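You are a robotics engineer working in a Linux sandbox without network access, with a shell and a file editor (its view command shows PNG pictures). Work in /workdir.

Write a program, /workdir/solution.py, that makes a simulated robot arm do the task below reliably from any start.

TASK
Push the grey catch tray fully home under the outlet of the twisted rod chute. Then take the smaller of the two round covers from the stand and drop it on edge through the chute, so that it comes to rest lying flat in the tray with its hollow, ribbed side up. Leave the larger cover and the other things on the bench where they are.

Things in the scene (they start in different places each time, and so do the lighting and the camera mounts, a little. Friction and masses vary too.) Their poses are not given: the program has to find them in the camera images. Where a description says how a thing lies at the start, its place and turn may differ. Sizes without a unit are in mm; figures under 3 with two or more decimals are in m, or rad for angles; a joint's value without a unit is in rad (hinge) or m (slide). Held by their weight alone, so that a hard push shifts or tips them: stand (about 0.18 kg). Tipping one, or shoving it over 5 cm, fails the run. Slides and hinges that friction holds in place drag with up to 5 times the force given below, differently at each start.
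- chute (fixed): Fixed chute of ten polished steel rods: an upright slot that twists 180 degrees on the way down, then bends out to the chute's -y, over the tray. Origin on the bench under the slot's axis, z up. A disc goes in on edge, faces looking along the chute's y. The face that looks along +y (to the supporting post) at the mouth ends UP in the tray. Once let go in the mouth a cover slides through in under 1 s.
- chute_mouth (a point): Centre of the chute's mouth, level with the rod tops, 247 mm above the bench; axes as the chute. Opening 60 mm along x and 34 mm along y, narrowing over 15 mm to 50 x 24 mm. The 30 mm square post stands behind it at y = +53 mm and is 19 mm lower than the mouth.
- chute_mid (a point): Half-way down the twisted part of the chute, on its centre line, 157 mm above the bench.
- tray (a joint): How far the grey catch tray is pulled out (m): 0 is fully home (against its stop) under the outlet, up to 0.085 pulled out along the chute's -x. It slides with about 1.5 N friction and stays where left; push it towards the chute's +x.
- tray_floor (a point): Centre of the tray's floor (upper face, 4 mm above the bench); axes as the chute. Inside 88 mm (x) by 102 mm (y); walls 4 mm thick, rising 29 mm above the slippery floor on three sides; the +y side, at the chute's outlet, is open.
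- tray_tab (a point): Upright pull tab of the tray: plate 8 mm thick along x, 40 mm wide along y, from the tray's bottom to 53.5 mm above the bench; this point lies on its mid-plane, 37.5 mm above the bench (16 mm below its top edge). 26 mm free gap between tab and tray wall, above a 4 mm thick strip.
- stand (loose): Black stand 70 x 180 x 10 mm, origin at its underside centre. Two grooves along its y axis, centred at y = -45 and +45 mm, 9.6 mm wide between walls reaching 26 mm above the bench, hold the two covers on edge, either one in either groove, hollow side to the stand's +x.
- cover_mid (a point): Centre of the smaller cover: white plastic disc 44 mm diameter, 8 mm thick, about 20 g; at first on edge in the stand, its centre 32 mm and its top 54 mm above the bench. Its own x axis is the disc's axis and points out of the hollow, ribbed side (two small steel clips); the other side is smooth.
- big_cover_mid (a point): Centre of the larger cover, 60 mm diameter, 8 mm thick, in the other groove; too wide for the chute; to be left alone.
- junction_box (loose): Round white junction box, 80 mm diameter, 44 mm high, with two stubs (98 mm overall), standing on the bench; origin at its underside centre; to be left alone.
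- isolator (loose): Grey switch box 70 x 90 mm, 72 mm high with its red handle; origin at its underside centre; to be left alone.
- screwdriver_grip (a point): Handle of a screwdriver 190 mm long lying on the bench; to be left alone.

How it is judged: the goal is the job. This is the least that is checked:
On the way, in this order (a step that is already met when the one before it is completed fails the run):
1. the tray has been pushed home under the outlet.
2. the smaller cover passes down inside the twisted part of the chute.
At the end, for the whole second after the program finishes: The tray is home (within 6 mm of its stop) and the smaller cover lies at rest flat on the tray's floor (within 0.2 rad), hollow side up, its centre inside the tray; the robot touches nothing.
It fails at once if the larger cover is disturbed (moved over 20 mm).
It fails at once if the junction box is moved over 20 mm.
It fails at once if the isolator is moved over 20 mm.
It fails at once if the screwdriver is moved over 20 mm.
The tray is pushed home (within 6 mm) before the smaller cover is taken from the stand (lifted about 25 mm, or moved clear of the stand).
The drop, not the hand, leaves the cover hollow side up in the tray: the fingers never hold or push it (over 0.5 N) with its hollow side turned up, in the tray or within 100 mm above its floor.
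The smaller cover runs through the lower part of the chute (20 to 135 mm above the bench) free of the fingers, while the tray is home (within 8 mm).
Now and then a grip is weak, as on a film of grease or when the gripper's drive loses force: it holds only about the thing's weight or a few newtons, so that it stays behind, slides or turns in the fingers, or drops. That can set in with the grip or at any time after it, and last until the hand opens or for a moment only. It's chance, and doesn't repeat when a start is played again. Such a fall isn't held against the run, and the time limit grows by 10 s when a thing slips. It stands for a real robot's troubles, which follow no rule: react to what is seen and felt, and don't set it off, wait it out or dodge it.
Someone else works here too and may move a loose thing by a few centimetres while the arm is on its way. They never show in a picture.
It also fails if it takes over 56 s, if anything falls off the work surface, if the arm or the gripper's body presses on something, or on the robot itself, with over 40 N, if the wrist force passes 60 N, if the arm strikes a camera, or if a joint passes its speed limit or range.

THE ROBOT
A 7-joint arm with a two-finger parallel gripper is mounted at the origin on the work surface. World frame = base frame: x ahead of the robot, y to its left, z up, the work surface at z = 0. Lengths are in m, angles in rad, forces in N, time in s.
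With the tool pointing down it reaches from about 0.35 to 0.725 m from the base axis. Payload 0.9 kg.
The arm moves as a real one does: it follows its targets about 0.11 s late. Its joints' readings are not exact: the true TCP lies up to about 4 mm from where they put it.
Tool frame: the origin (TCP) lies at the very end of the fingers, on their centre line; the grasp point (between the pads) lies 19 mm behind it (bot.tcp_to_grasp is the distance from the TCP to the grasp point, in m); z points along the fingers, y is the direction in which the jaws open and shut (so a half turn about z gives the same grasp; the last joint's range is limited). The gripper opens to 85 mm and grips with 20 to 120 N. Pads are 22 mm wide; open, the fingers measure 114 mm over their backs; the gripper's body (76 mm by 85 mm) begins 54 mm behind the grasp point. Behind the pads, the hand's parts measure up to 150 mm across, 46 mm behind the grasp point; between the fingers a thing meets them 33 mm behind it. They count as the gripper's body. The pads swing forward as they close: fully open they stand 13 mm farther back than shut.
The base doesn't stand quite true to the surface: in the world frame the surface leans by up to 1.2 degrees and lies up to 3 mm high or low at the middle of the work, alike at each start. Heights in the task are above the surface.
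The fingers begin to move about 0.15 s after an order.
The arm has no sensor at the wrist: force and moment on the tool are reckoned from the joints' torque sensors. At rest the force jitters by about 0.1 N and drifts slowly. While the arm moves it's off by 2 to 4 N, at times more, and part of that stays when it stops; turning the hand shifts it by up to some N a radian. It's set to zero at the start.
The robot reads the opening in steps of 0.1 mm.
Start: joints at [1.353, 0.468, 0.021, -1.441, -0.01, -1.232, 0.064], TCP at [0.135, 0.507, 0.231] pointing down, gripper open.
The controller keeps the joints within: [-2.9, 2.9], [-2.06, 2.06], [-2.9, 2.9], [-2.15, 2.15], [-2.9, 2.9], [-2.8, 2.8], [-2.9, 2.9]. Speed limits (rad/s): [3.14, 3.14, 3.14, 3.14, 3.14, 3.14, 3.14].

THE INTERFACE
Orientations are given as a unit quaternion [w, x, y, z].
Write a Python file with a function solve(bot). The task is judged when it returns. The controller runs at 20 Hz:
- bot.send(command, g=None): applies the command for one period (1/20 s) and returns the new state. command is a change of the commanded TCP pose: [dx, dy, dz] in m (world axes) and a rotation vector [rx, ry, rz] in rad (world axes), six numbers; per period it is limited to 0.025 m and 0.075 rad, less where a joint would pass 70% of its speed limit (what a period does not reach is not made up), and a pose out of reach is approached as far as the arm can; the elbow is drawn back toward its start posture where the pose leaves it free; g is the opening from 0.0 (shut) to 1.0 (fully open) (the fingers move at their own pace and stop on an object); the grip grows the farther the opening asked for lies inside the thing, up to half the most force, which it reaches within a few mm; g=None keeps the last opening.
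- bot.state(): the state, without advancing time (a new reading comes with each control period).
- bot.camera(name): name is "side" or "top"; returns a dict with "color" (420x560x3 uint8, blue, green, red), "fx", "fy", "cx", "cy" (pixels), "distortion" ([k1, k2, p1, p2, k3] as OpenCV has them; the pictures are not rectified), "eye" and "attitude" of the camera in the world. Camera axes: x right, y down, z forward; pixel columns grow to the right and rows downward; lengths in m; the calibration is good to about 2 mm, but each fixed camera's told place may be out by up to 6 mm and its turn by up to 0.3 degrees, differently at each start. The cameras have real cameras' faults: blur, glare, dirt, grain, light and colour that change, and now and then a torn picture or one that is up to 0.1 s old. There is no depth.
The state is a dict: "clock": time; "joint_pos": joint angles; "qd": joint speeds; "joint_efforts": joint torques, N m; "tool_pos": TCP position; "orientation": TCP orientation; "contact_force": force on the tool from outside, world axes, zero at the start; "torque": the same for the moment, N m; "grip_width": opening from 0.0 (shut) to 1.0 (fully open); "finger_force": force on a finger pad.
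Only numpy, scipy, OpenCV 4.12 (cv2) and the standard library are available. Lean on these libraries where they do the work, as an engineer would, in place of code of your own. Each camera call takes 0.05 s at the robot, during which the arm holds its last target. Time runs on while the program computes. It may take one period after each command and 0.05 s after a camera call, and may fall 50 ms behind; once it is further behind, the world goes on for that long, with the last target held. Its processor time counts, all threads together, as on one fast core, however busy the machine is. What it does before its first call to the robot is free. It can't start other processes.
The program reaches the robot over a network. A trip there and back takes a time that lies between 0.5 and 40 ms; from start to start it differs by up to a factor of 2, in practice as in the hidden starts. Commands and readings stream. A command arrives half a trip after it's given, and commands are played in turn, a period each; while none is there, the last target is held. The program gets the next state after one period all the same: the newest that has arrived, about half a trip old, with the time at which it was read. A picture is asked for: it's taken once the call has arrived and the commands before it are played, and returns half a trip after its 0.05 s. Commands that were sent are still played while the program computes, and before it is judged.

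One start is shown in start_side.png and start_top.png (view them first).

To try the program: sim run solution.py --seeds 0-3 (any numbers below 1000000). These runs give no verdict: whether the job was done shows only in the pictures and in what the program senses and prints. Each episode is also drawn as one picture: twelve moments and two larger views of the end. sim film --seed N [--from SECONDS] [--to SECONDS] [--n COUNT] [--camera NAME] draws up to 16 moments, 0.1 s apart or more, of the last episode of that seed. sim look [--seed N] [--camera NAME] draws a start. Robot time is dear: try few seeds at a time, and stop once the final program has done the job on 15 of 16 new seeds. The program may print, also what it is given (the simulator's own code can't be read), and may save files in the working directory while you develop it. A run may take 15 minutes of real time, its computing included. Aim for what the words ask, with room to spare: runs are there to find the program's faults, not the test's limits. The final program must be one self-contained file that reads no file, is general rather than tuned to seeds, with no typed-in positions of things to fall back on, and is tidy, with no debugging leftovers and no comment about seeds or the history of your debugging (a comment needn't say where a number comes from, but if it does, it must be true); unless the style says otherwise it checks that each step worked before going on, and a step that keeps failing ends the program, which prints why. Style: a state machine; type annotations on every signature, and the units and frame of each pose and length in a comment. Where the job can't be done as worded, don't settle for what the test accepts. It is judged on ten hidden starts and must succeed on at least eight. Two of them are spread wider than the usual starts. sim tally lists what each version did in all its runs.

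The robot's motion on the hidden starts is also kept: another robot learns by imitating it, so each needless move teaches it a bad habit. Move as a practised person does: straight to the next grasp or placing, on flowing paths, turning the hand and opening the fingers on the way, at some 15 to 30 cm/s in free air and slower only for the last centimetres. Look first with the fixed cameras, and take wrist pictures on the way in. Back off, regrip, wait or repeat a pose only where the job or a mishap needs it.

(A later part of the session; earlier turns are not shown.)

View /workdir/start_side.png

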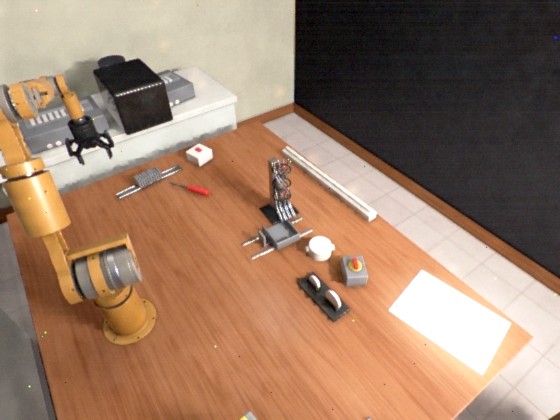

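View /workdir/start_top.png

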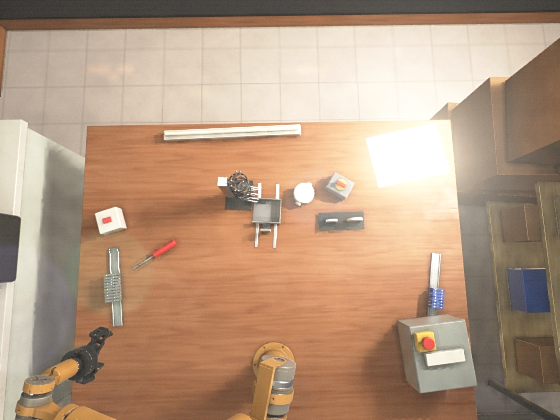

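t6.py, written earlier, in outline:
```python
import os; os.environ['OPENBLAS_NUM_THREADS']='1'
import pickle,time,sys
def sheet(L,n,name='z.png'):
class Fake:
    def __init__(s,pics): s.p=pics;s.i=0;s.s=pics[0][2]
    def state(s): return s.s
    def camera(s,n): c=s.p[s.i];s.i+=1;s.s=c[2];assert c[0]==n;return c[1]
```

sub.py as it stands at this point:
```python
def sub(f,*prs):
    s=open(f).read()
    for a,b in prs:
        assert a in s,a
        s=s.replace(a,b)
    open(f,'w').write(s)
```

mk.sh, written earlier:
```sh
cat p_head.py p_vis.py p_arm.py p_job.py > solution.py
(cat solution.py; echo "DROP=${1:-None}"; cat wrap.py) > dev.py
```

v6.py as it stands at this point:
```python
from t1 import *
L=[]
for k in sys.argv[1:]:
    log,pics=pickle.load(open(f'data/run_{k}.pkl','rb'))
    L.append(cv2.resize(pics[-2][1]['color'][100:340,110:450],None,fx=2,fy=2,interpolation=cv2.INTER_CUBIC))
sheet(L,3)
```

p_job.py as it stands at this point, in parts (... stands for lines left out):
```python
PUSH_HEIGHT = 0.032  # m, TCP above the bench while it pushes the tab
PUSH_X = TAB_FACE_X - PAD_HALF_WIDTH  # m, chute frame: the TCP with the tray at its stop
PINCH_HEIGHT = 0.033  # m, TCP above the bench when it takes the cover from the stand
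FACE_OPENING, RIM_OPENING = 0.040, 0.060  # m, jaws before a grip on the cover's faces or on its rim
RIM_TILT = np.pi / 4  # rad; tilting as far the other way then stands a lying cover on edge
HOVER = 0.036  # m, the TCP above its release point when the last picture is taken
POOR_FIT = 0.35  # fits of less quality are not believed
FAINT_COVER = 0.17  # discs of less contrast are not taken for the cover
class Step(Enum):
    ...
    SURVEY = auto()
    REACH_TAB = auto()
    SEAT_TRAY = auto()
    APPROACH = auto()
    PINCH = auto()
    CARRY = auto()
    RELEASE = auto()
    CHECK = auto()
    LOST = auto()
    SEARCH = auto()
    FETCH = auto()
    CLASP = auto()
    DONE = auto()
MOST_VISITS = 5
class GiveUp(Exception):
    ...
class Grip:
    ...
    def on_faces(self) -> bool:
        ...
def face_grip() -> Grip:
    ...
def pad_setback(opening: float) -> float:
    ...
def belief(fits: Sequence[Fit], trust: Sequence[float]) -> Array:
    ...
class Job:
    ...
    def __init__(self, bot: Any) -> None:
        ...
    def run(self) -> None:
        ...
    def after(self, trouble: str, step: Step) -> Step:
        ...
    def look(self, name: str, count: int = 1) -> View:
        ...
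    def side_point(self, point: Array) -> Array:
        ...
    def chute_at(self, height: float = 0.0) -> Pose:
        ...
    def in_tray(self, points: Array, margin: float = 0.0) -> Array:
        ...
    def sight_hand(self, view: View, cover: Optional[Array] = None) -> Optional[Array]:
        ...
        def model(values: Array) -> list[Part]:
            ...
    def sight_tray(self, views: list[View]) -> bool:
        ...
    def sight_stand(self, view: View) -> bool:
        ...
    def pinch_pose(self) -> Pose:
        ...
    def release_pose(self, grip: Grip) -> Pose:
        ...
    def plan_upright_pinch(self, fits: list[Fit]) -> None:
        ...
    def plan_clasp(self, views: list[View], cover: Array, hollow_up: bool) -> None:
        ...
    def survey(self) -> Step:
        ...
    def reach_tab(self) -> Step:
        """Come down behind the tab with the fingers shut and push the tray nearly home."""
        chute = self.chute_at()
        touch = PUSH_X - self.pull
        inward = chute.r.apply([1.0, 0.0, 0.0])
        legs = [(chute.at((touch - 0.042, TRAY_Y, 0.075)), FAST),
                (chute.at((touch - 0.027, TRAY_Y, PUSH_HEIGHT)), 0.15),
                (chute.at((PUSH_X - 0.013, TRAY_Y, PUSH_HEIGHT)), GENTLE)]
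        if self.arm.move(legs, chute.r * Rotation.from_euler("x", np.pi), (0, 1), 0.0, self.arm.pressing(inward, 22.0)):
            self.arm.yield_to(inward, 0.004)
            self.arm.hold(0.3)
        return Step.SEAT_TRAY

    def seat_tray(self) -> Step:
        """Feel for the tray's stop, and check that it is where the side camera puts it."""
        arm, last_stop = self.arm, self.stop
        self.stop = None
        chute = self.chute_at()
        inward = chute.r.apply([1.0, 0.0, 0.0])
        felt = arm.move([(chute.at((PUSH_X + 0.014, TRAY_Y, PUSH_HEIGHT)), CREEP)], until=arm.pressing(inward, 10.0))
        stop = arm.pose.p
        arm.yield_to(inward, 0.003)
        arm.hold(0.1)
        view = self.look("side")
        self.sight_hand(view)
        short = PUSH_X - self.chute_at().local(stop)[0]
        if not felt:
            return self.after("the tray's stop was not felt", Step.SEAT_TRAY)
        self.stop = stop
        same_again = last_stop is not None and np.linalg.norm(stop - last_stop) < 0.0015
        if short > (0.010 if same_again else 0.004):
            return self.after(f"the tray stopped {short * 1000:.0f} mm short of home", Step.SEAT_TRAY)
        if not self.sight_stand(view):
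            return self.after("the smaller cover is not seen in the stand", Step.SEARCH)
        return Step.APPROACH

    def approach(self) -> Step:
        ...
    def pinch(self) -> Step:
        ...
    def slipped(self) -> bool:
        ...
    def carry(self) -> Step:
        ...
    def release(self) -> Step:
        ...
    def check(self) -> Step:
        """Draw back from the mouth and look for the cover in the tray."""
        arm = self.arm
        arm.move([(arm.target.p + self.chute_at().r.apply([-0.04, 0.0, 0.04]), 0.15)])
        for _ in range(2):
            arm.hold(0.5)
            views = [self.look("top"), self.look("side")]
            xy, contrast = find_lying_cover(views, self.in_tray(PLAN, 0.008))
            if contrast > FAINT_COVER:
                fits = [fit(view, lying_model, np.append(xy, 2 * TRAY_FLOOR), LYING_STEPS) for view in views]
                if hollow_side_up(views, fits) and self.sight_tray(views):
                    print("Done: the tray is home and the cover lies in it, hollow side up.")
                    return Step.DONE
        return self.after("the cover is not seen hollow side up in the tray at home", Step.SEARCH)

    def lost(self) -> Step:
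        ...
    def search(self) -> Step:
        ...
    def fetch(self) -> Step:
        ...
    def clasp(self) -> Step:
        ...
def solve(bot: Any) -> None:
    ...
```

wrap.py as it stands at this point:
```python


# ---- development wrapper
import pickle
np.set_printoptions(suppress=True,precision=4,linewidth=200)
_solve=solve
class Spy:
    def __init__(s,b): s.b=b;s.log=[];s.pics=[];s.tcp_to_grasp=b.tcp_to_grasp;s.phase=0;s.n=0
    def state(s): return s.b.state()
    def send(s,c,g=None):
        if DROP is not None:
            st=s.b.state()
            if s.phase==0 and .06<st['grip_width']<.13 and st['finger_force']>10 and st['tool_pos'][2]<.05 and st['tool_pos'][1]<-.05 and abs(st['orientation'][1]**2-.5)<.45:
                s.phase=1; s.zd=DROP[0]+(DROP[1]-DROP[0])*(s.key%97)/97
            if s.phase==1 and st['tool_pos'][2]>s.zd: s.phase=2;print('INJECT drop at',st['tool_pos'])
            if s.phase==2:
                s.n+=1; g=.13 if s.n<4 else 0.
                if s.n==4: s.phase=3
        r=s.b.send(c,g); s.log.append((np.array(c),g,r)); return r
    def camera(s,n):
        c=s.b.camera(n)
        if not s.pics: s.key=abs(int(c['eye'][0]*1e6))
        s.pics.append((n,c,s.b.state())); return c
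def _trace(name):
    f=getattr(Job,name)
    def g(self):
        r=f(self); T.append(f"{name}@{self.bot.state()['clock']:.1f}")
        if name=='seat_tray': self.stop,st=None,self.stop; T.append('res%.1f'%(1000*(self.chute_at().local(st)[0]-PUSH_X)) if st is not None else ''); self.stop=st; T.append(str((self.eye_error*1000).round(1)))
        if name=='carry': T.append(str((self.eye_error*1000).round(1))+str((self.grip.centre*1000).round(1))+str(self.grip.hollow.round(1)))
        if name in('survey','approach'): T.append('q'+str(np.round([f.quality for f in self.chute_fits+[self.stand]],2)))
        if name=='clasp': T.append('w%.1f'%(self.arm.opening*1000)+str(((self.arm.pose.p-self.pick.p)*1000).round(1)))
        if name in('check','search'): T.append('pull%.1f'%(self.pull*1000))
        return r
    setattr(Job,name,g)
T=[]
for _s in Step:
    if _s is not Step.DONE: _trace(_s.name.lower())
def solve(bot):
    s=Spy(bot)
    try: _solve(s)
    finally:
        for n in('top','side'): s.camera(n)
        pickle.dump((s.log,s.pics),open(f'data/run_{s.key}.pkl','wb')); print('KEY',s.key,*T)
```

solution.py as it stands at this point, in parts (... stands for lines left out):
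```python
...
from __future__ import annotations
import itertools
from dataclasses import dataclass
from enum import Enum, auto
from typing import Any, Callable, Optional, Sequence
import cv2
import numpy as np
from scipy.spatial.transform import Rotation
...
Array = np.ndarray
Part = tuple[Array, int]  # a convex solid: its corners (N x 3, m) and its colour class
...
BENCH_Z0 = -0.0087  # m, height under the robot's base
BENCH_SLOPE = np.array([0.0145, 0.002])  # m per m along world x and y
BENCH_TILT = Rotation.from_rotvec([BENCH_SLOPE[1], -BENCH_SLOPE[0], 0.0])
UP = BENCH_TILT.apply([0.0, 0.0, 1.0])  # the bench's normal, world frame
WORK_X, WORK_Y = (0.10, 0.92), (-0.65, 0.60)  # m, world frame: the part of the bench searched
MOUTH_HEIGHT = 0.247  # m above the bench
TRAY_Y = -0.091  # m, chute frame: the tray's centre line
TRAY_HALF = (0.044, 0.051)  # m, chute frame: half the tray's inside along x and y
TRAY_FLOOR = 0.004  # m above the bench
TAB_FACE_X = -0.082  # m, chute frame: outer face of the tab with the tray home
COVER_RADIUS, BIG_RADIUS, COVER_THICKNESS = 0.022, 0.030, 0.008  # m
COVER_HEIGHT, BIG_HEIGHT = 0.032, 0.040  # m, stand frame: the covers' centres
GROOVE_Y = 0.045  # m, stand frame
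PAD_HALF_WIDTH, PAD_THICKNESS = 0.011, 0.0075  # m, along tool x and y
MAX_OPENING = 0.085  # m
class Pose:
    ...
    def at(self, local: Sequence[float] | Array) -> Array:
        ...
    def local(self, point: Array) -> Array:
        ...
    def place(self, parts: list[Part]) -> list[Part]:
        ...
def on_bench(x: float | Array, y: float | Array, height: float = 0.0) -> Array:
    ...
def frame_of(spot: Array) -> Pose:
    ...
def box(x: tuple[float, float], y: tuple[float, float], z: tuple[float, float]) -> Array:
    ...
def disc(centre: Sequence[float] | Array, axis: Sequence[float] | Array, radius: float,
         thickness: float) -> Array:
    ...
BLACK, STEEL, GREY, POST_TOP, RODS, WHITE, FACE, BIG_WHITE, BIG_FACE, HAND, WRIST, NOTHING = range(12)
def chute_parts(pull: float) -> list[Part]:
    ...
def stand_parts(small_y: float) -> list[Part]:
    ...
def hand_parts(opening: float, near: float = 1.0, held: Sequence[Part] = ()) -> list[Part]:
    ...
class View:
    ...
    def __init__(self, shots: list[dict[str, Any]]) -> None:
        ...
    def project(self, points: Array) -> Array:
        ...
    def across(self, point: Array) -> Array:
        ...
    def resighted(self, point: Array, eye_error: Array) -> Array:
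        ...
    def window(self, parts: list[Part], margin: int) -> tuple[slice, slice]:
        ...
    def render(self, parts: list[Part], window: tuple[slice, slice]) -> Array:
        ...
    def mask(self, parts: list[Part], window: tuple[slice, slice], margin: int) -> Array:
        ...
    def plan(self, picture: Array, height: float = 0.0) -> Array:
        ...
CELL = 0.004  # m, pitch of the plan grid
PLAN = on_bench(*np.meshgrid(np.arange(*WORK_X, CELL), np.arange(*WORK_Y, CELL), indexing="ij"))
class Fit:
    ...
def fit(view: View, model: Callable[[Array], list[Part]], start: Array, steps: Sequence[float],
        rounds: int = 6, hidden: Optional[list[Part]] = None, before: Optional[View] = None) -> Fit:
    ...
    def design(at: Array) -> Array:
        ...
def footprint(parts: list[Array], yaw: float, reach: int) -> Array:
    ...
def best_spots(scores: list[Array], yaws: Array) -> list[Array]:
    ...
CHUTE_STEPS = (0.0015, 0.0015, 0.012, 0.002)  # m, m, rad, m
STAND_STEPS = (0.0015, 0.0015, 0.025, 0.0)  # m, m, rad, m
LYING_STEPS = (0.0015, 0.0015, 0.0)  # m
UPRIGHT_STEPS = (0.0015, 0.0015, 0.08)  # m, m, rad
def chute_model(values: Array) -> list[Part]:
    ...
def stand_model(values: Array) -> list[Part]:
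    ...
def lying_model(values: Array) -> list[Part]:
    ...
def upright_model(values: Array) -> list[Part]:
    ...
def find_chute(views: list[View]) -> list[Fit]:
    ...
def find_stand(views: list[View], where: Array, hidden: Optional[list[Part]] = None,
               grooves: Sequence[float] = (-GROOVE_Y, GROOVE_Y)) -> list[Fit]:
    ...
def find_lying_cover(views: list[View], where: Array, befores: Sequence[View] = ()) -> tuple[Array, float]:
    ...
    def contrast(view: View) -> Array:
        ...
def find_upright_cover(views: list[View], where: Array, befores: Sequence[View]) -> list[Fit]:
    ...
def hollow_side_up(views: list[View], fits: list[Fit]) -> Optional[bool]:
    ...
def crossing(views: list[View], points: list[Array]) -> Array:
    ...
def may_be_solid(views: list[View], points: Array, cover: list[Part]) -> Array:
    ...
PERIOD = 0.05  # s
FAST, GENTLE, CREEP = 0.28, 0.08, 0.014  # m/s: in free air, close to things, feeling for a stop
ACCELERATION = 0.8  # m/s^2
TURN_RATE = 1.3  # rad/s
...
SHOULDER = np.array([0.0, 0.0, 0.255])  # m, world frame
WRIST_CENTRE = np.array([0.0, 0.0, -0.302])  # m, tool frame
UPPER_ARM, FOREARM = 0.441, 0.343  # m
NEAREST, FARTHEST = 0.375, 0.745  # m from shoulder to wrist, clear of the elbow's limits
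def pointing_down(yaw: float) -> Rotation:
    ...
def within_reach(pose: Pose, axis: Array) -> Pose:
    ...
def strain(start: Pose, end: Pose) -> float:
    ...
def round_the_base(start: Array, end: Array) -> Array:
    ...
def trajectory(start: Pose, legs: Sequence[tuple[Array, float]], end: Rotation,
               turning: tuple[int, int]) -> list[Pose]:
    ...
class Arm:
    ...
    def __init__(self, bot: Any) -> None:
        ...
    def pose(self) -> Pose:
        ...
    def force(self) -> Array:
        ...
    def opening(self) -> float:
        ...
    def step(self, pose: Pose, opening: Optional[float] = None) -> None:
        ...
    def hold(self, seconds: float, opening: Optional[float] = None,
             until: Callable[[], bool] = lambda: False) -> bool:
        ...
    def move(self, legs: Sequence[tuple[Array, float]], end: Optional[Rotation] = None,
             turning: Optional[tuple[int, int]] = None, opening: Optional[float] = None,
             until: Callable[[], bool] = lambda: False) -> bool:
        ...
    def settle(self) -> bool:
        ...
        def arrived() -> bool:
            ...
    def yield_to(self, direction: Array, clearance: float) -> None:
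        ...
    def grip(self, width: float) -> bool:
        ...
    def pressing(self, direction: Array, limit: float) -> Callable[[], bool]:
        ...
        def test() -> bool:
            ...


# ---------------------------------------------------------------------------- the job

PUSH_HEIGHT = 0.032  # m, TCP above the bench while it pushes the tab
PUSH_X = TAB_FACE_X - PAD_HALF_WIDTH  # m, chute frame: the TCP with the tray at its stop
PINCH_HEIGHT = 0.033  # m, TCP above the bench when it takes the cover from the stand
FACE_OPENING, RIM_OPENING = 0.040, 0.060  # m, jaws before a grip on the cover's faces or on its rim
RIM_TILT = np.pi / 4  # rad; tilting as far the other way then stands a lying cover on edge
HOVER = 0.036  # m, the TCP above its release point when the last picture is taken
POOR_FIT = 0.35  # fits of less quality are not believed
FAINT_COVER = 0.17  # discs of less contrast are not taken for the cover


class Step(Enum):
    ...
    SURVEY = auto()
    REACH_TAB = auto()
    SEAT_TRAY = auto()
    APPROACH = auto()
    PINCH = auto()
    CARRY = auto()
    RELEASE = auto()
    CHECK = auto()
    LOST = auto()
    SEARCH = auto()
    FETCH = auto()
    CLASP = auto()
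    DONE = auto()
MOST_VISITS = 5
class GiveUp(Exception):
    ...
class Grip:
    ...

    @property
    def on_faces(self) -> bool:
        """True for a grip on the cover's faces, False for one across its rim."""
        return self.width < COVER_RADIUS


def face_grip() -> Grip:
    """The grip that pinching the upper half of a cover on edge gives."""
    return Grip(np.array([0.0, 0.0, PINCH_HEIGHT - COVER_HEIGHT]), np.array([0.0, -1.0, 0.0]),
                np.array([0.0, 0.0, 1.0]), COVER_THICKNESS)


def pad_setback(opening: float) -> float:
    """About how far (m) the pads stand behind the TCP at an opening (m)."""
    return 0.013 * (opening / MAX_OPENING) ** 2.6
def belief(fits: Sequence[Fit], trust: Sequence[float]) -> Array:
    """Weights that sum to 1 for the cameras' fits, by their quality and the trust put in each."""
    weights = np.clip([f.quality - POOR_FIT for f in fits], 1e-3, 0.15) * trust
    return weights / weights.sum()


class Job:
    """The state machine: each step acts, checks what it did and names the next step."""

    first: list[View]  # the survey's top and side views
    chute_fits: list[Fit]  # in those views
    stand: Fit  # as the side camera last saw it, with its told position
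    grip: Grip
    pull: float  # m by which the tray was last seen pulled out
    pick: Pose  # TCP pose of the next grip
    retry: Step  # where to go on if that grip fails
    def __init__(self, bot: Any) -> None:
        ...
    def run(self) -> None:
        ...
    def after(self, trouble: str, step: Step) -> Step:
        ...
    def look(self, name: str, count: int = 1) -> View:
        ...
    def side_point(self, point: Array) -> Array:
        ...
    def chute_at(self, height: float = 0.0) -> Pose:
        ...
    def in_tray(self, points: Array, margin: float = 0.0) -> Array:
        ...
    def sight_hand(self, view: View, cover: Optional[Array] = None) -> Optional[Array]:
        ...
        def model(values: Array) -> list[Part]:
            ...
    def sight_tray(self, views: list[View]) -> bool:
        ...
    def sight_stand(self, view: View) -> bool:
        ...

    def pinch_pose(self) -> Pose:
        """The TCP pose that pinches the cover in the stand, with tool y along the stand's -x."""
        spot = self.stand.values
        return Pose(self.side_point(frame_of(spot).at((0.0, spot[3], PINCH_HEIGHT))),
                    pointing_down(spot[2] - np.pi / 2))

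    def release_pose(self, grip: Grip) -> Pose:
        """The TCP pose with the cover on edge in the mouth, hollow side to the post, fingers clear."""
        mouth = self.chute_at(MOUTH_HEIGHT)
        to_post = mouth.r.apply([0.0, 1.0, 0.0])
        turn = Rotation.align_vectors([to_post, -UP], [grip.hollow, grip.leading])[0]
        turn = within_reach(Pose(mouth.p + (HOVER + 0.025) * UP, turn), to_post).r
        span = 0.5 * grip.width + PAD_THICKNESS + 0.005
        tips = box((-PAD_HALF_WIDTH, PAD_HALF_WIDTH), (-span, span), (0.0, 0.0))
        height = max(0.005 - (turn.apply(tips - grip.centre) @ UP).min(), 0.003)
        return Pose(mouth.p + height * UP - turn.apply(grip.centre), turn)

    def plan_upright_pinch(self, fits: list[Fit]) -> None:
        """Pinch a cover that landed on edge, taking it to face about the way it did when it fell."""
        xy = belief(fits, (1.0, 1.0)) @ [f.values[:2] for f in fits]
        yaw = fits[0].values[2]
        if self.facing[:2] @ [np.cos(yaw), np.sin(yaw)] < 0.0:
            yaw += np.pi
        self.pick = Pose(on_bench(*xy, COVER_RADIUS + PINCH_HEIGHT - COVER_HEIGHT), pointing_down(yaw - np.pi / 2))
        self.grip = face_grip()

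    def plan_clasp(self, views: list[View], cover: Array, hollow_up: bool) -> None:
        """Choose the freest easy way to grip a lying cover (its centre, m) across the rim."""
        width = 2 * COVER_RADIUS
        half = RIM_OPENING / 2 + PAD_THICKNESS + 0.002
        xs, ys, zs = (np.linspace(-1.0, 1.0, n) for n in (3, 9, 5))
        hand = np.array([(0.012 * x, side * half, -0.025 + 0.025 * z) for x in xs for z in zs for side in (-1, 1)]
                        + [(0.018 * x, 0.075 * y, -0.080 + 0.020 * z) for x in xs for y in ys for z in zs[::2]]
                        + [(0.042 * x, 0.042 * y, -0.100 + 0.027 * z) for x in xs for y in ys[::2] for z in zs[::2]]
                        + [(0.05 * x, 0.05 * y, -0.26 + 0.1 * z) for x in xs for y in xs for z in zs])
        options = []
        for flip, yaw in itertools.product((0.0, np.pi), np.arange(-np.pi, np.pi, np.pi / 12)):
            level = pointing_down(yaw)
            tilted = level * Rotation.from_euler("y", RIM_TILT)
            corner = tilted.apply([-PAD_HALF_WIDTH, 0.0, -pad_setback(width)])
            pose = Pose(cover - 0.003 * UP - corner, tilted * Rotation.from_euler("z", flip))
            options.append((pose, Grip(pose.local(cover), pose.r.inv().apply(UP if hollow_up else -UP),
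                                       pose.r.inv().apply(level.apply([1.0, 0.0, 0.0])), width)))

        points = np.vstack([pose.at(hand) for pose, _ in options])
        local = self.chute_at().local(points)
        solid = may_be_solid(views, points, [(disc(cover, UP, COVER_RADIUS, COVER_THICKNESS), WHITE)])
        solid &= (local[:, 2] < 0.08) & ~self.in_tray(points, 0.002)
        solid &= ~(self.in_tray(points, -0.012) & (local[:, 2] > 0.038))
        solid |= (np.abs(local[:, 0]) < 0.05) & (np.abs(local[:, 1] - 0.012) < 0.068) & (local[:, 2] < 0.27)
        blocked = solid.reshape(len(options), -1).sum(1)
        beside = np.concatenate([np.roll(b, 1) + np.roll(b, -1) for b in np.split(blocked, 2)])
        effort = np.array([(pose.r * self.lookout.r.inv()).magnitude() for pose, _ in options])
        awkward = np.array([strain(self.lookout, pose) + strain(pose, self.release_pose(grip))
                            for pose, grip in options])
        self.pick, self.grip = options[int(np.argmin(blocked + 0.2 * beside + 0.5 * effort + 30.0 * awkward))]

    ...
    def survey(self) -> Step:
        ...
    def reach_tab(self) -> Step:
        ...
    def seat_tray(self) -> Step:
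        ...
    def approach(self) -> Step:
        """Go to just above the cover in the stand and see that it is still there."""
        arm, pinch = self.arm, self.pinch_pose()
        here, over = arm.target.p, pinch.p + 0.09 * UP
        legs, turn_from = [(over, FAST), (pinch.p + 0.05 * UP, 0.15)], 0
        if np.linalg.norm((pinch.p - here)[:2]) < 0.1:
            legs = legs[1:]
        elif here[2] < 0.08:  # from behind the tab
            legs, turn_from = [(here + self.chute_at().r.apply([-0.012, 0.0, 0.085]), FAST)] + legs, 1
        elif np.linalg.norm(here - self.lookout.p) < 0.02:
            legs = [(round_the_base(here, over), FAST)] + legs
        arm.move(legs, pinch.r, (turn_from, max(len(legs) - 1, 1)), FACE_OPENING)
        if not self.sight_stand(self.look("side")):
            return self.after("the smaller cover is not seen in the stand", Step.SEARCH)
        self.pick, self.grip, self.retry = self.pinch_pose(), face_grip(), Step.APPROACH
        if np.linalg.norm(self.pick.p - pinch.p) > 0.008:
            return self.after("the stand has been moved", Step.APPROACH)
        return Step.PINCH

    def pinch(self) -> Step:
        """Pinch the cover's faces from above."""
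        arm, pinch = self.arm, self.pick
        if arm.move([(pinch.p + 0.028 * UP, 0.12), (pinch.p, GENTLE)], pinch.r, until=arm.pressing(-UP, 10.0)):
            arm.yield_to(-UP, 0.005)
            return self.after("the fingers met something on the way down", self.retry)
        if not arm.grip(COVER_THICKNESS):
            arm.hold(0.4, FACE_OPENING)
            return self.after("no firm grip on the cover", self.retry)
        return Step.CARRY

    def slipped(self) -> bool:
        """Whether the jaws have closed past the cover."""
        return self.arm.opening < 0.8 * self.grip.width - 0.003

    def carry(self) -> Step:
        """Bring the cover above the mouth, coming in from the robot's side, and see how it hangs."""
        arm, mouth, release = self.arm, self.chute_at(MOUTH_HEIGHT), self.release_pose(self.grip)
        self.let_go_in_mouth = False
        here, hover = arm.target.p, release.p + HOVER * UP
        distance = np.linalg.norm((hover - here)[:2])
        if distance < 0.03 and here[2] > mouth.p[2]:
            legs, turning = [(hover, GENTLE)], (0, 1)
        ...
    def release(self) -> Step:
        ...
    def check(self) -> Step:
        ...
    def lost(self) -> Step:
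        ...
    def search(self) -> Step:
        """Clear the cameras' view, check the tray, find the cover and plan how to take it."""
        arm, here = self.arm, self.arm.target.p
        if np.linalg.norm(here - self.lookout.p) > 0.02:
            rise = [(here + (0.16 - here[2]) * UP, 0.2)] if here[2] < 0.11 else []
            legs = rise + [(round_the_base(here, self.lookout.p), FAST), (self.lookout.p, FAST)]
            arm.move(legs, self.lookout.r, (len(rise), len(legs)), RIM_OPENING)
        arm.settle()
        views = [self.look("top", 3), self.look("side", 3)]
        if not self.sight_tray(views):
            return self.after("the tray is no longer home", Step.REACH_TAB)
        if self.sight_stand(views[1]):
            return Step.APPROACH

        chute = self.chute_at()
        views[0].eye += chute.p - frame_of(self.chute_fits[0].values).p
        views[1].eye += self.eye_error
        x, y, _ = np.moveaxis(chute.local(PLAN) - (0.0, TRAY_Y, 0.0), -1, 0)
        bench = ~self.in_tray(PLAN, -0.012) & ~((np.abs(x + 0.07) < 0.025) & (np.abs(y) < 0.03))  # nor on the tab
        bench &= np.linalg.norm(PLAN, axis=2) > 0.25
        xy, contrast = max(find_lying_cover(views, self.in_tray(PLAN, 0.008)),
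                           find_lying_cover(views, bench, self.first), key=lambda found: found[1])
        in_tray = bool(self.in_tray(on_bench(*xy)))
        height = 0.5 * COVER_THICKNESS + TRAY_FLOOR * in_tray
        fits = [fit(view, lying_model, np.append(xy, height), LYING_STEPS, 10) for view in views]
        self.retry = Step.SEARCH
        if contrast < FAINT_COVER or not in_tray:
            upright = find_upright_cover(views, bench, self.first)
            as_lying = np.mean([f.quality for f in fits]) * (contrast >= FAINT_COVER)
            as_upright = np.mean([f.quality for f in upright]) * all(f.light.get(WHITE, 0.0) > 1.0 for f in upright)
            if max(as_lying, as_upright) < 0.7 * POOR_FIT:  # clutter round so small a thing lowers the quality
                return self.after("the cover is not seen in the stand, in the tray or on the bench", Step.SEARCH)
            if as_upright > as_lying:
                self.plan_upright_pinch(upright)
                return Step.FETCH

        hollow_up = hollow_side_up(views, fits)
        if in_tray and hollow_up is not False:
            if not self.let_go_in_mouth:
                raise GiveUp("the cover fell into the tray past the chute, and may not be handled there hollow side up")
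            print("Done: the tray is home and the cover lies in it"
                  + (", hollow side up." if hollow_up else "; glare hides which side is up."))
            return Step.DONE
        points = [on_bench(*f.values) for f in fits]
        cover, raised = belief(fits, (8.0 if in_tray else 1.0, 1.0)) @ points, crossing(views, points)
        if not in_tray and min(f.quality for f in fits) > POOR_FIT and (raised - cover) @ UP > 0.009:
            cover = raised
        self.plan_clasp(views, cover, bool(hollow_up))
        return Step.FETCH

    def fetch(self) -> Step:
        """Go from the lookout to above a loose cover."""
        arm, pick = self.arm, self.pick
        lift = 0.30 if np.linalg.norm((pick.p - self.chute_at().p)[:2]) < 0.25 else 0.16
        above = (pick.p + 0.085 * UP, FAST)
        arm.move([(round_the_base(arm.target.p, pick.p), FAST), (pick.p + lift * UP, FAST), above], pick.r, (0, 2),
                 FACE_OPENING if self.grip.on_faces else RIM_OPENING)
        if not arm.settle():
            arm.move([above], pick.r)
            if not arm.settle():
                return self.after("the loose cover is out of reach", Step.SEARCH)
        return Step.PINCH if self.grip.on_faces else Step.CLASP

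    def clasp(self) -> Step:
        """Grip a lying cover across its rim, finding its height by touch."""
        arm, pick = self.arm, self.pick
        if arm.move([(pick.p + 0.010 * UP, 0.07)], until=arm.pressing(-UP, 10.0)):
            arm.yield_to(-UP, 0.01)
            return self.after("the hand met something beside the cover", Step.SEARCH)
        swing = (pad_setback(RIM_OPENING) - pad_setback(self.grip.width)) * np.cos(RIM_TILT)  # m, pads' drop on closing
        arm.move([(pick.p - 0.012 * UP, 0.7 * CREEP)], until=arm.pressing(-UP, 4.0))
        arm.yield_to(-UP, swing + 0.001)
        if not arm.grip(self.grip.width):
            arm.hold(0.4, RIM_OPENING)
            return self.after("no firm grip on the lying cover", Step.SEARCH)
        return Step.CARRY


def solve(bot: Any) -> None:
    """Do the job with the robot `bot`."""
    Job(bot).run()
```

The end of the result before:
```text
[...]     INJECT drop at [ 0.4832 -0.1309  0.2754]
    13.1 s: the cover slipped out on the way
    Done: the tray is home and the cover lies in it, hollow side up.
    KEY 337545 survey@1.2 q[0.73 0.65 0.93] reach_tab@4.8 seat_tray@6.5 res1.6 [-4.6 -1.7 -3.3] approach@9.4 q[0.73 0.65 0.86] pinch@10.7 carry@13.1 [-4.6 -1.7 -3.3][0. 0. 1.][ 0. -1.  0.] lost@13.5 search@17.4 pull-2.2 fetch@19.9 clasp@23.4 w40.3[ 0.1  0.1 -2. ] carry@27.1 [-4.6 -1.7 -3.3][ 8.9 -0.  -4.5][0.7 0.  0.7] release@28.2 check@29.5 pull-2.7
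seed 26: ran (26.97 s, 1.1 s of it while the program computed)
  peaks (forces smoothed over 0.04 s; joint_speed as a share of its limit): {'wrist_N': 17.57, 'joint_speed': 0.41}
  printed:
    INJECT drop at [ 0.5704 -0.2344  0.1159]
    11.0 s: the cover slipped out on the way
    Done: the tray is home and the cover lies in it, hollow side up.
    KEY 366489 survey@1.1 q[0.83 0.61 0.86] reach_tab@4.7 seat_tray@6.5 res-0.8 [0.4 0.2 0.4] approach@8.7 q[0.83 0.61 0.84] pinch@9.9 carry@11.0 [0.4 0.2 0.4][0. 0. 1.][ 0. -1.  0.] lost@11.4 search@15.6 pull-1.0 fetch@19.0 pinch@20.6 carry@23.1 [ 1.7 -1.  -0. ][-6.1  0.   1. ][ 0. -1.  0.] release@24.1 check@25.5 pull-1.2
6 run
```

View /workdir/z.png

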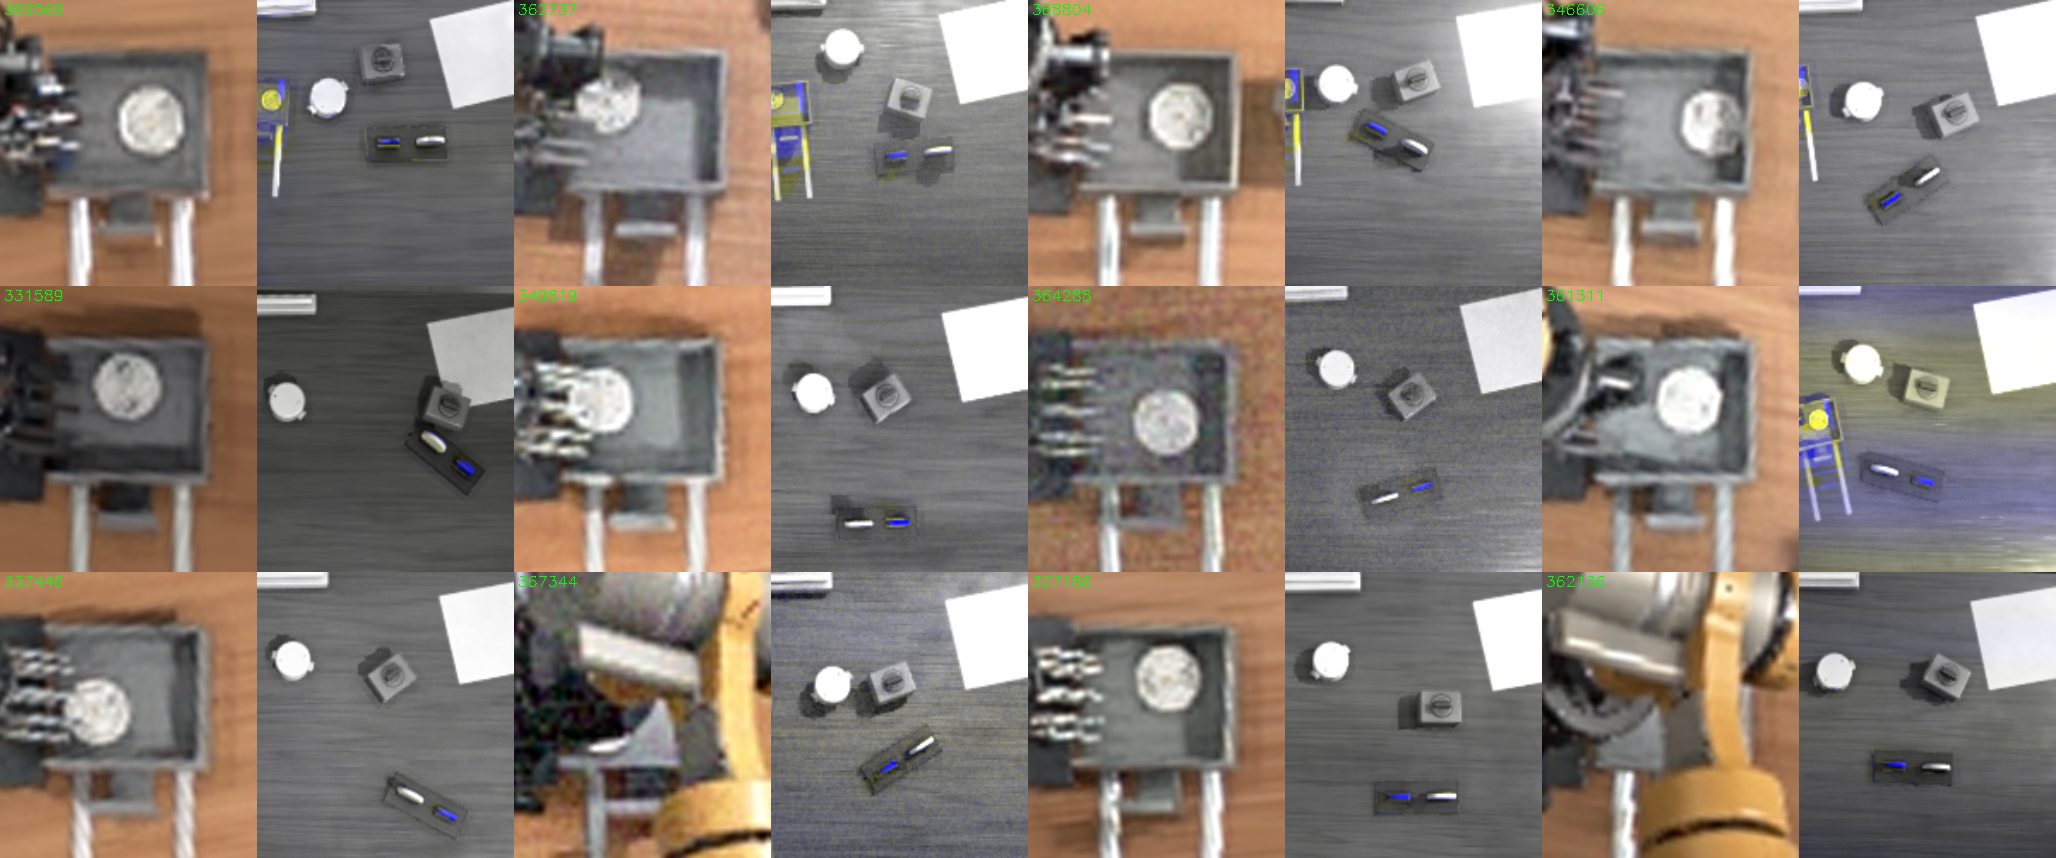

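```bash
cd /workdir; cat > ends2.py <<'E'
from t6 import *
L=[]
for k in sys.argv[1:]:
    log,pics=pickle.load(open(f'data/run_{k}.pkl','rb')); J=Job(Fake(pics)); J.survey(); P=frame_of(J.chute_fits[1].values).at((-.01,-.09,.01))
    for c in(pics[-2][1],pics[-1][1]):
        im=cv2.resize(cv2.getRectSubPix(c['color'],(48,48),tuple(map(float,View([c]).project(P)))),None,fx=5,fy=5,interpolation=cv2.INTER_CUBIC)
        im=(im*(250/np.percentile(im,99.7))).clip(0,255).astype('u1');cv2.putText(im,k,(3,14),0,.5,(0,255,0));L.append(im)
sheet(L,8)
E
python3 ends2.py 367344 362136 362382 362125 335004 352642 352252 337545 366489 349819 337446 362737
python3 - <<'E'
from sub import sub
sub('p_job.py',('''        arm.move([(arm.target.p + self.chute_at().r.apply([-0.04, 0.0, 0.04]), 0.15)])
''','''        chute = self.chute_at()
        if self.grip.on_faces:
            arm.move([(arm.target.p + chute.r.apply([-0.04, 0.02, 0.04]), 0.15)])
        else:  # the tilted hand would hide the tray
            upright = Rotation.align_vectors([-UP], [arm.target.r.apply([0.0, 0.0, 1.0])])[0] * arm.target.r
            arm.move([(arm.target.p + 0.04 * UP, 0.15), (chute.at((-0.09, 0.08, MOUTH_HEIGHT + 0.06)), FAST)], upright)
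'''))
sub('wrap.py',("            if s.phase==1 and st","""            if s.phase==1 and DROP[0]==0 and c[2]>5e-4:
                print('INJECT stay'); s.phase=5; s.n=0
                for _ in range(4): s.b.send(np.zeros(6),.14)
            if s.phase==5:
                s.n+=1; g=.14 if s.n<6 else 0.
                if s.n==6: s.phase=3
            if s.phase==1 and DROP[0] and st"""),
("        if name=='clasp'","        if name=='seat_tray' and DROP==(0,0): self.stand.values=self.stand.values+[.02,-.03,.15,0]; print('INJECT stale stand')\n        if name=='clasp'"))
E
sh mk.sh "(0,0)"; sim run dev.py --seeds 27-28 | grep -v drawn;  sh mk.sh "(.055,.28)"; sim run dev.py --seeds 5,8 | grep -v drawn
```

View /workdir/z.png

```text
seed 27: ran (21.37 s, 1.04 s of it while the program computed)
  peaks (forces smoothed over 0.04 s; joint_speed as a share of its limit): {'wrist_N': 25.0, 'joint_speed': 0.29}
  printed:
    INJECT stale stand
    9.4 s: the stand has been moved
    INJECT stay
    12.1 s: the cover slipped out on the way
    Done: the tray is home and the cover lies in it, hollow side up.
    KEY 340938 survey@1.3 q[0.68 0.52 0.75] reach_tab@5.4 seat_tray@7.0 res0.3 [2.1 0.  1.1] approach@9.6 q[0.68 0.52 0.72] approach@10.1 q[0.68 0.52 0.72] pinch@11.3 carry@12.1 [2.1 0.  1.1][0. 0. 1.][ 0. -1.  0.] lost@12.4 approach@12.9 q[0.68 0.52 0.71] pinch@14.2 carry@17.2 [ 3.8 -1.3  1.9][2.9 0.  1. ][ 0. -1.  0.] release@18.5 check@19.9 pull-0.8
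seed 28: ran (20.98 s, 0.98 s of it while the program computed)
  peaks (forces smoothed over 0.04 s; joint_speed as a share of its limit): {'wrist_N': 20.11, 'joint_speed': 0.24}
  printed:
    INJECT stale stand
    8.5 s: the stand has been moved
    INJECT stay
    11.2 s: the cover slipped out on the way
    Done: the tray is home and the cover lies in it, hollow side up.
    KEY 361689 survey@1.2 q[0.73 0.67 0.84] reach_tab@3.9 seat_tray@5.8 res3.2 [-1.1  1.3  0.9] approach@8.7 q[0.73 0.67 0.8 ] approach@9.2 q[0.73 0.67 0.82] pinch@10.5 carry@11.2 [-1.1  1.3  0.9][0. 0. 1.][ 0. -1.  0.] lost@11.6 approach@12.1 q[0.73 0.67 0.82] pinch@13.4 carry@17.0 [ 2.9 -0.4  1.5][3.4 0.  1. ][ 0. -1.  0.] release@18.1 check@19.5 pull-0.5
2 run
seed 5: stopped at 29.57 s: the force at the wrist passed 60 N (29.57 s, 1.39 s of it while the program computed)
  peaks (forces smoothed over 0.04 s; joint_speed as a share of its limit): {'wrist_N': 61.13, 'joint_speed': 0.25}
  printed:
    INJECT drop at [ 0.4738 -0.1204  0.1553]
    11.0 s: the cover slipped out on the way
    20.6 s: no firm grip on the cover
seed 8: ran (27.42 s, 1.14 s of it while the program computed)
  peaks (forces smoothed over 0.04 s; joint_speed as a share of its limit): {'wrist_N': 20.31, 'joint_speed': 0.3}
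  printed:
    INJECT drop at [ 0.4813 -0.1538  0.1392]
    11.1 s: the cover slipped out on the way
    Done: the tray is home and the cover lies in it, hollow side up.
    KEY 362136 survey@1.2 q[0.76 0.57 0.86] reach_tab@4.3 seat_tray@6.0 res-0.0 [-0.6  6.   5.6] approach@8.6 q[0.76 0.57 0.85] pinch@9.8 carry@11.1 [-0.6  6.   5.6][0. 0. 1.][ 0. -1.  0.] lost@11.5 search@15.3 pull-0.2 fetch@19.1 pinch@20.6 carry@23.5 [1.4 3.1 5.3][2.9 0.  0.5][ 0. -1.  0.] release@24.6 check@26.0 pull-0.5
2 run
```

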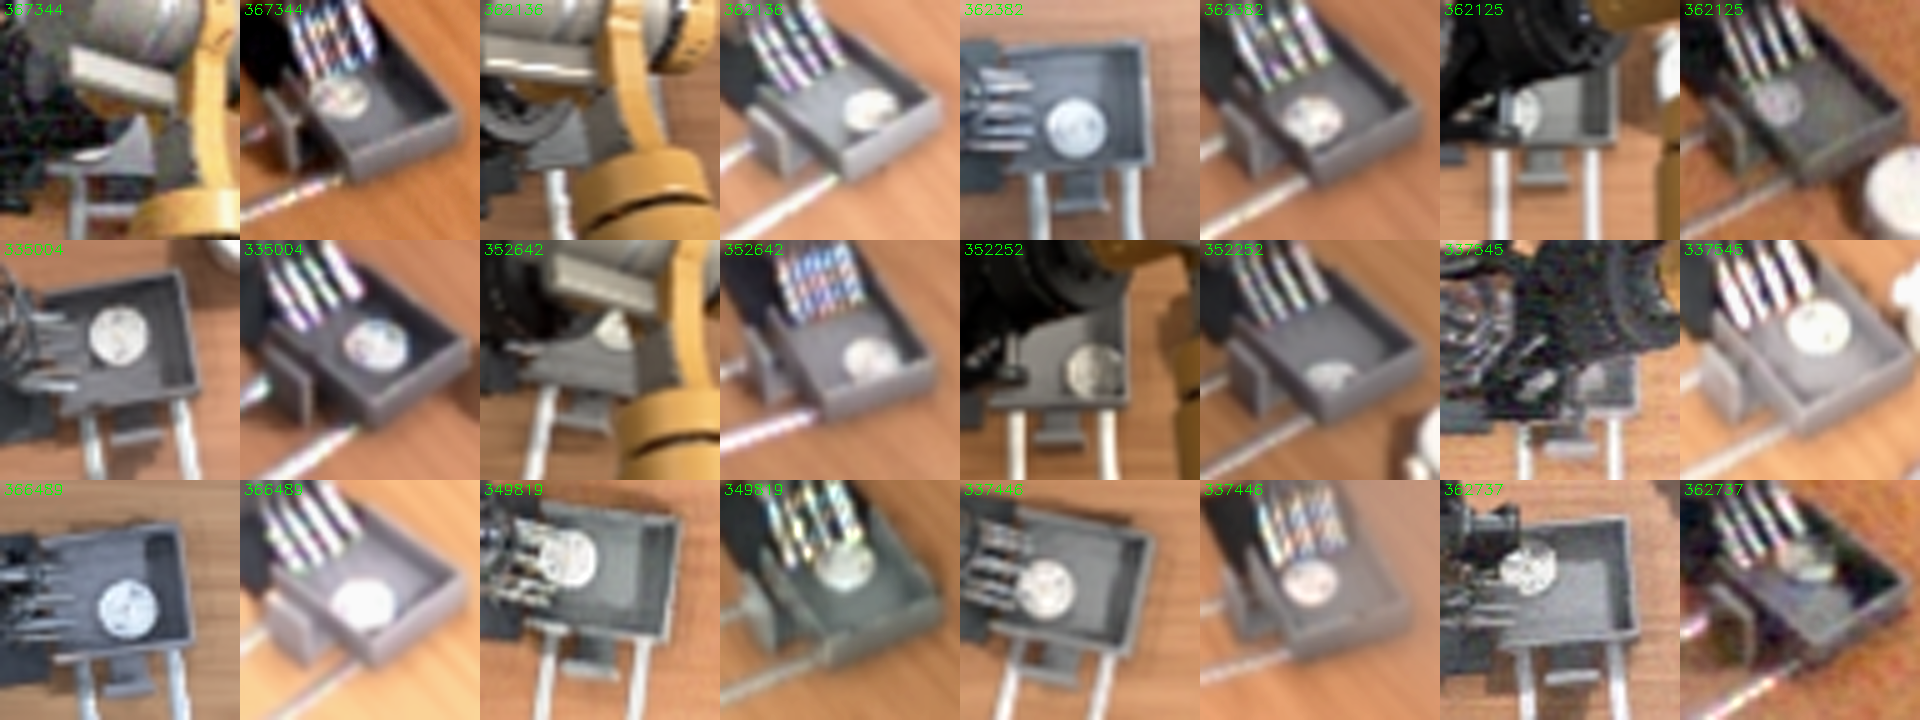

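```bash
cd /workdir; ls -la data/run_340221.pkl; sim film --seed 5 --from 18.5 --to 29.6 --n 16 --camera side
```

```text
-rw-r--r-- 1 agent agent 28879198 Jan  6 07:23 data/run_340221.pkl
picture: /workdir/pics/part_1_5.png
```

View /workdir/pics/part_1_5.png

```bash
cd /workdir; cat > t10.py <<'E'
from t6 import *
log,pics=pickle.load(open('data/run_340221.pkl','rb')); b=Fake(pics); J=Job(b); J.survey(); J.sight_hand(J.look('side')); J.stop=J.arm.pose.p
J.arm.settle=lambda:True; J.arm.move=lambda *a,**k:False; b.i=9; print(J.search(),J.chute_at().local(J.pick.p)-(0,TRAY_Y,0),J.pick.r.apply(J.grip.hollow))
E
python3 t10.py
```

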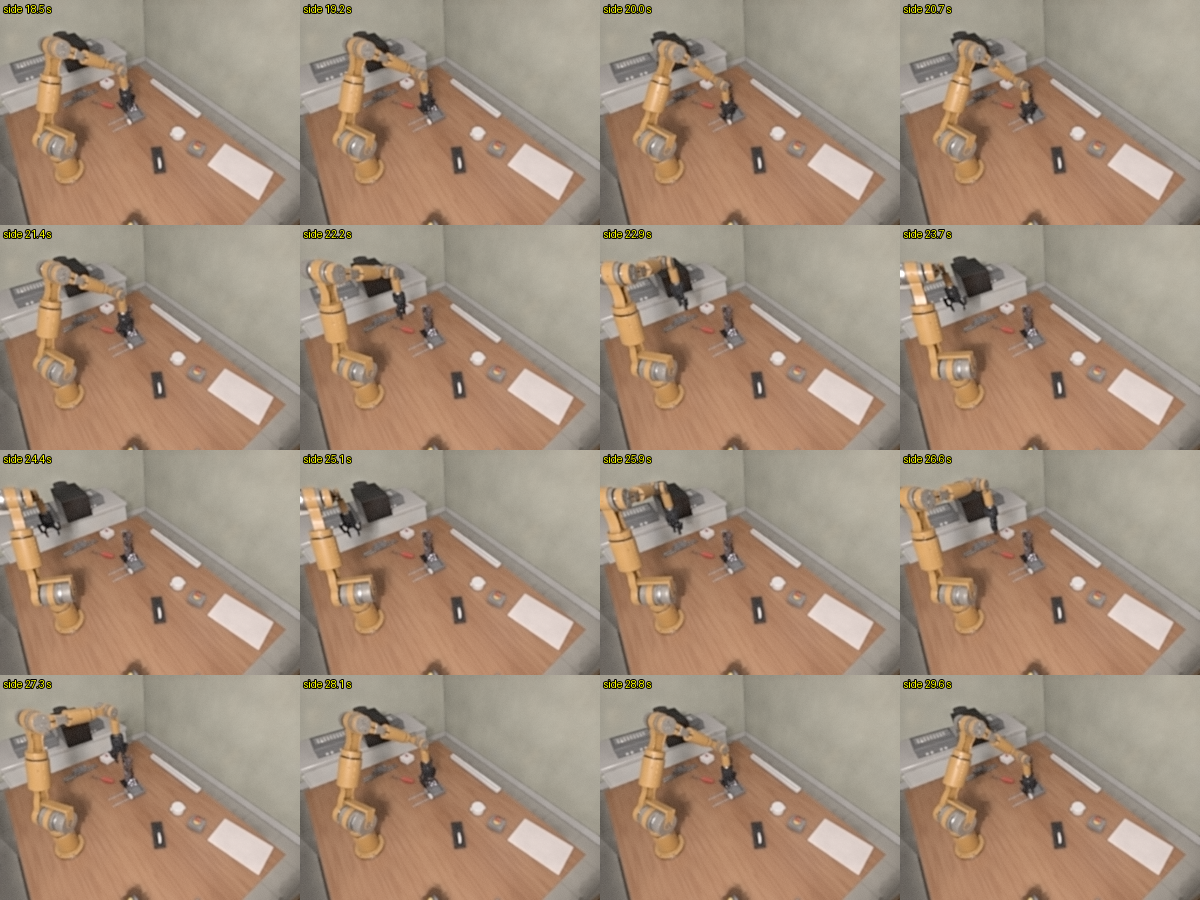

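```text
Step.FETCH [-0.081 -0.039  0.023] [0.995 0.095 0.015]
```

```bash
cd /workdir; python3 - <<'E'
from sub import sub
sub('p_job.py',('''def face_grip() -> Grip:
    """The grip that pinching the upper half of a cover on edge gives."""
    return Grip(np.array([0.0, 0.0, PINCH_HEIGHT - COVER_HEIGHT]), np.array([0.0, -1.0, 0.0]),
                np.array([0.0, 0.0, 1.0]), COVER_THICKNESS)''','''def face_grip(beyond: float) -> Grip:
    """A pinch from above on a cover on edge, its centre `beyond` (m) past the TCP."""
    return Grip(np.array([0.0, 0.0, beyond]), np.array([0.0, -1.0, 0.0]), np.array([0.0, 0.0, 1.0]), COVER_THICKNESS)


@dataclass
class Pick:
    """A planned grip."""

    pose: Pose  # of the TCP
    grip: Grip
    opening: float  # m, jaws on the way in
    speed: float  # m/s over the last centimetres
    retry: Step  # where to go on if it fails'''),
("FACE_OPENING, RIM_OPENING = 0.040, 0.060  # m, jaws before a grip on the cover's faces or on its rim",
 "LOOSE_PINCH_HEIGHT = 0.0355  # m, the same for a cover on edge on the bench: above the tray's walls\nFACE_OPENING, RIM_OPENING = 0.040, 0.060  # m, jaws before a grip on the cover's faces or on its rim"),
("    pick: Pose  # TCP pose of the next grip\n    retry: Step  # where to go on if that grip fails","    pick: Pick"),
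("    grip: Grip\n    pull:","    grip: Grip  # as the cover was last held\n    pull:"),
("def plan_upright_pinch(self, fits: list[Fit]) -> None:","def plan_upright_pinch(self, fits: list[Fit]) -> Pick:"),
('''        self.pick = Pose(on_bench(*xy, COVER_RADIUS + PINCH_HEIGHT - COVER_HEIGHT), pointing_down(yaw - np.pi / 2))
        self.grip = face_grip()
''','''        return Pick(Pose(on_bench(*xy, LOOSE_PINCH_HEIGHT), pointing_down(yaw - np.pi / 2)),
                    face_grip(LOOSE_PINCH_HEIGHT - COVER_RADIUS), 0.7 * FACE_OPENING, CREEP, Step.SEARCH)
'''),
("hollow_up: bool) -> None:","hollow_up: bool) -> Pick:"),
("        self.pick, self.grip = options[int(np.argmin(blocked + 0.2 * beside + 0.5 * effort + 30.0 * awkward))]",
 "        best = int(np.argmin(blocked + 0.2 * beside + 0.5 * effort + 30.0 * awkward))\n        return Pick(*options[best], RIM_OPENING, CREEP if blocked[best] else GENTLE, Step.SEARCH)"),
('''        self.pick, self.grip, self.retry = self.pinch_pose(), face_grip(), Step.APPROACH
        if np.linalg.norm(self.pick.p''','''        self.pick = Pick(self.pinch_pose(), face_grip(PINCH_HEIGHT - COVER_HEIGHT), FACE_OPENING, GENTLE, Step.APPROACH)
        if np.linalg.norm(self.pick.pose.p'''),
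("        self.retry = Step.SEARCH\n",""),
("                self.plan_upright_pinch(upright)","                self.pick = self.plan_upright_pinch(upright)"),
("        self.plan_clasp(views","        self.pick = self.plan_clasp(views"),
)
s=open('p_job.py').read()
a=s.index("    def pinch(self)");b=s.index("    def slipped")
s=s[:a]+'''    def pinch(self) -> Step:
        """Pinch the cover's faces from above."""
        arm, pick = self.arm, self.pick
        legs = [(pick.pose.p + 0.026 * UP, 0.12), (pick.pose.p, pick.speed)]
        if arm.move(legs, pick.pose.r, until=arm.pressing(-UP, 10.0)):
            arm.yield_to(-UP, 0.005)
            return self.after("the fingers met something on the way down", pick.retry)
        return self.close()

    def close(self) -> Step:
        """Close the jaws as planned; open them again if the grip is not sound."""
        if not self.arm.grip(self.pick.grip.width):
            self.arm.hold(0.4, self.pick.opening)
            return self.after("no firm grip on the cover", self.pick.retry)
        self.grip = self.pick.grip
        return Step.CARRY

'''+s[b:]
a=s.index("    def fetch(self)");b=s.index("def solve")
s=s[:a]+'''    def fetch(self) -> Step:
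        """Go from the lookout to above a loose cover."""
        arm, pose = self.arm, self.pick.pose
        lift = 0.30 if np.linalg.norm((pose.p - self.chute_at().p)[:2]) < 0.25 else 0.16
        above = (pose.p + 0.075 * UP, FAST)
        legs = [(round_the_base(arm.target.p, pose.p), FAST), (pose.p + lift * UP, FAST), above]
        arm.move(legs, pose.r, (0, 2), self.pick.opening)
        if not arm.settle():
            arm.move([above], pose.r)
            if not arm.settle():
                return self.after("the loose cover is out of reach", Step.SEARCH)
        return Step.PINCH if self.pick.grip.on_faces else Step.CLASP

    def clasp(self) -> Step:
        """Grip a lying cover across its rim, finding its height by touch."""
        arm, pick = self.arm, self.pick
        legs = [(pick.pose.p + 0.05 * UP, GENTLE), (pick.pose.p + 0.010 * UP, pick.speed)]
        if arm.move(legs, until=arm.pressing(-UP, 10.0)):
            arm.yield_to(-UP, 0.01)
            return self.after("the hand met something beside the cover", pick.retry)
        arm.move([(pick.pose.p - 0.012 * UP, 0.7 * CREEP)], until=arm.pressing(-UP, 4.0))
        drop = (pad_setback(pick.opening) - pad_setback(pick.grip.width)) * np.cos(RIM_TILT)  # m, as the pads close
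        arm.yield_to(-UP, drop + 0.001)
        return self.close()


'''+s[b:]
open('p_job.py','w').write(s)
sub('wrap.py',("self.pick.p)","self.pick.pose.p)"))
E
sh mk.sh "(.055,.28)"; sim run dev.py --seeds 5,6,9 | grep -v drawn; awk 'length>120' solution.py
```

```text
seed 5: stopped at 56.00 s: out of time (56.0 s, 2.06 s of it while the program computed)
  peaks (forces smoothed over 0.04 s; joint_speed as a share of its limit): {'wrist_N': 26.37, 'joint_speed': 0.26}
  printed:
    INJECT drop at [ 0.474  -0.1203  0.1553]
    11.0 s: the cover slipped out on the way
    20.2 s: the fingers met something on the way down
    29.3 s: the fingers met something on the way down
    40.2 s: no firm grip on the cover
    44.3 s: the tray is no longer home
    48.0 s: the tray stopped 7 mm short of home
    49.0 s: the smaller cover is not seen in the stand
seed 6: ran (34.32 s, 1.29 s of it while the program computed)
  peaks (forces smoothed over 0.04 s; joint_speed as a share of its limit): {'wrist_N': 27.26, 'joint_speed': 0.65}
  printed:
    INJECT drop at [ 0.4864 -0.243   0.0703]
    10.8 s: the cover slipped out on the way
    29.4 s: the arm fell short of the mouth
    Done: the tray is home and the cover lies in it, hollow side up.
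    KEY 367344 survey@1.2 q[0.71 0.54 0.72] reach_tab@4.5 seat_tray@6.2 res-0.0 [-3.5 -1.3 -2.7] approach@8.7 q[0.71 0.54 0.72] pinch@9.9 carry@10.8 [-3.5 -1.3 -2.7][0. 0. 1.][ 0. -1.  0.] lost@11.1 search@15.6 pull-1.9 fetch@20.2 clasp@25.7 w41.0[ 4.   1.7 -2.3] carry@29.4 [-3.5 -1.3 -2.7][ 8.9  0.  -4.5][0.7 0.  0.7] carry@29.9 [-3.5 -1.3 -2.7][ 8.9  0.  -4.5][0.7 0.  0.7] release@31.0 check@32.9 pull-2.3
seed 9: ran (34.23 s, 1.22 s of it while the program computed)
  peaks (forces smoothed over 0.04 s; joint_speed as a share of its limit): {'wrist_N': 19.75, 'joint_speed': 0.43}
  printed:
    INJECT drop at [ 0.5278 -0.2019  0.1268]
    10.9 s: the cover slipped out on the way
    29.7 s: the arm fell short of the mouth
    Done: the tray is home and the cover lies in it, hollow side up.
    KEY 340403 survey@1.2 q[0.69 0.69 0.85] reach_tab@4.5 seat_tray@6.1 res0.6 [ 4.6 -3.1 -0.4] approach@8.5 q[0.69 0.69 0.86] pinch@9.8 carry@10.9 [ 4.6 -3.1 -0.4][0. 0. 1.][ 0. -1.  0.] lost@11.3 search@15.3 pull-0.6 fetch@19.4 clasp@24.9 w40.6[-0.5  0.8 -1.6] carry@29.7 [ 4.6 -3.1 -0.4][-8.9 -0.  -4.5][-0.7 -0.   0.7] carry@29.9 [ 4.6 -3.1 -0.4][-8.9 -0.  -4.5][-0.7 -0.   0.7] release@30.9 check@32.8 pull-0.5
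3 run
    return frame_of(values).place([(disc((0.0, 0.0, COVER_RADIUS), (1.0, 0.0, 0.0), COVER_RADIUS, COVER_THICKNESS), WHITE)])
```

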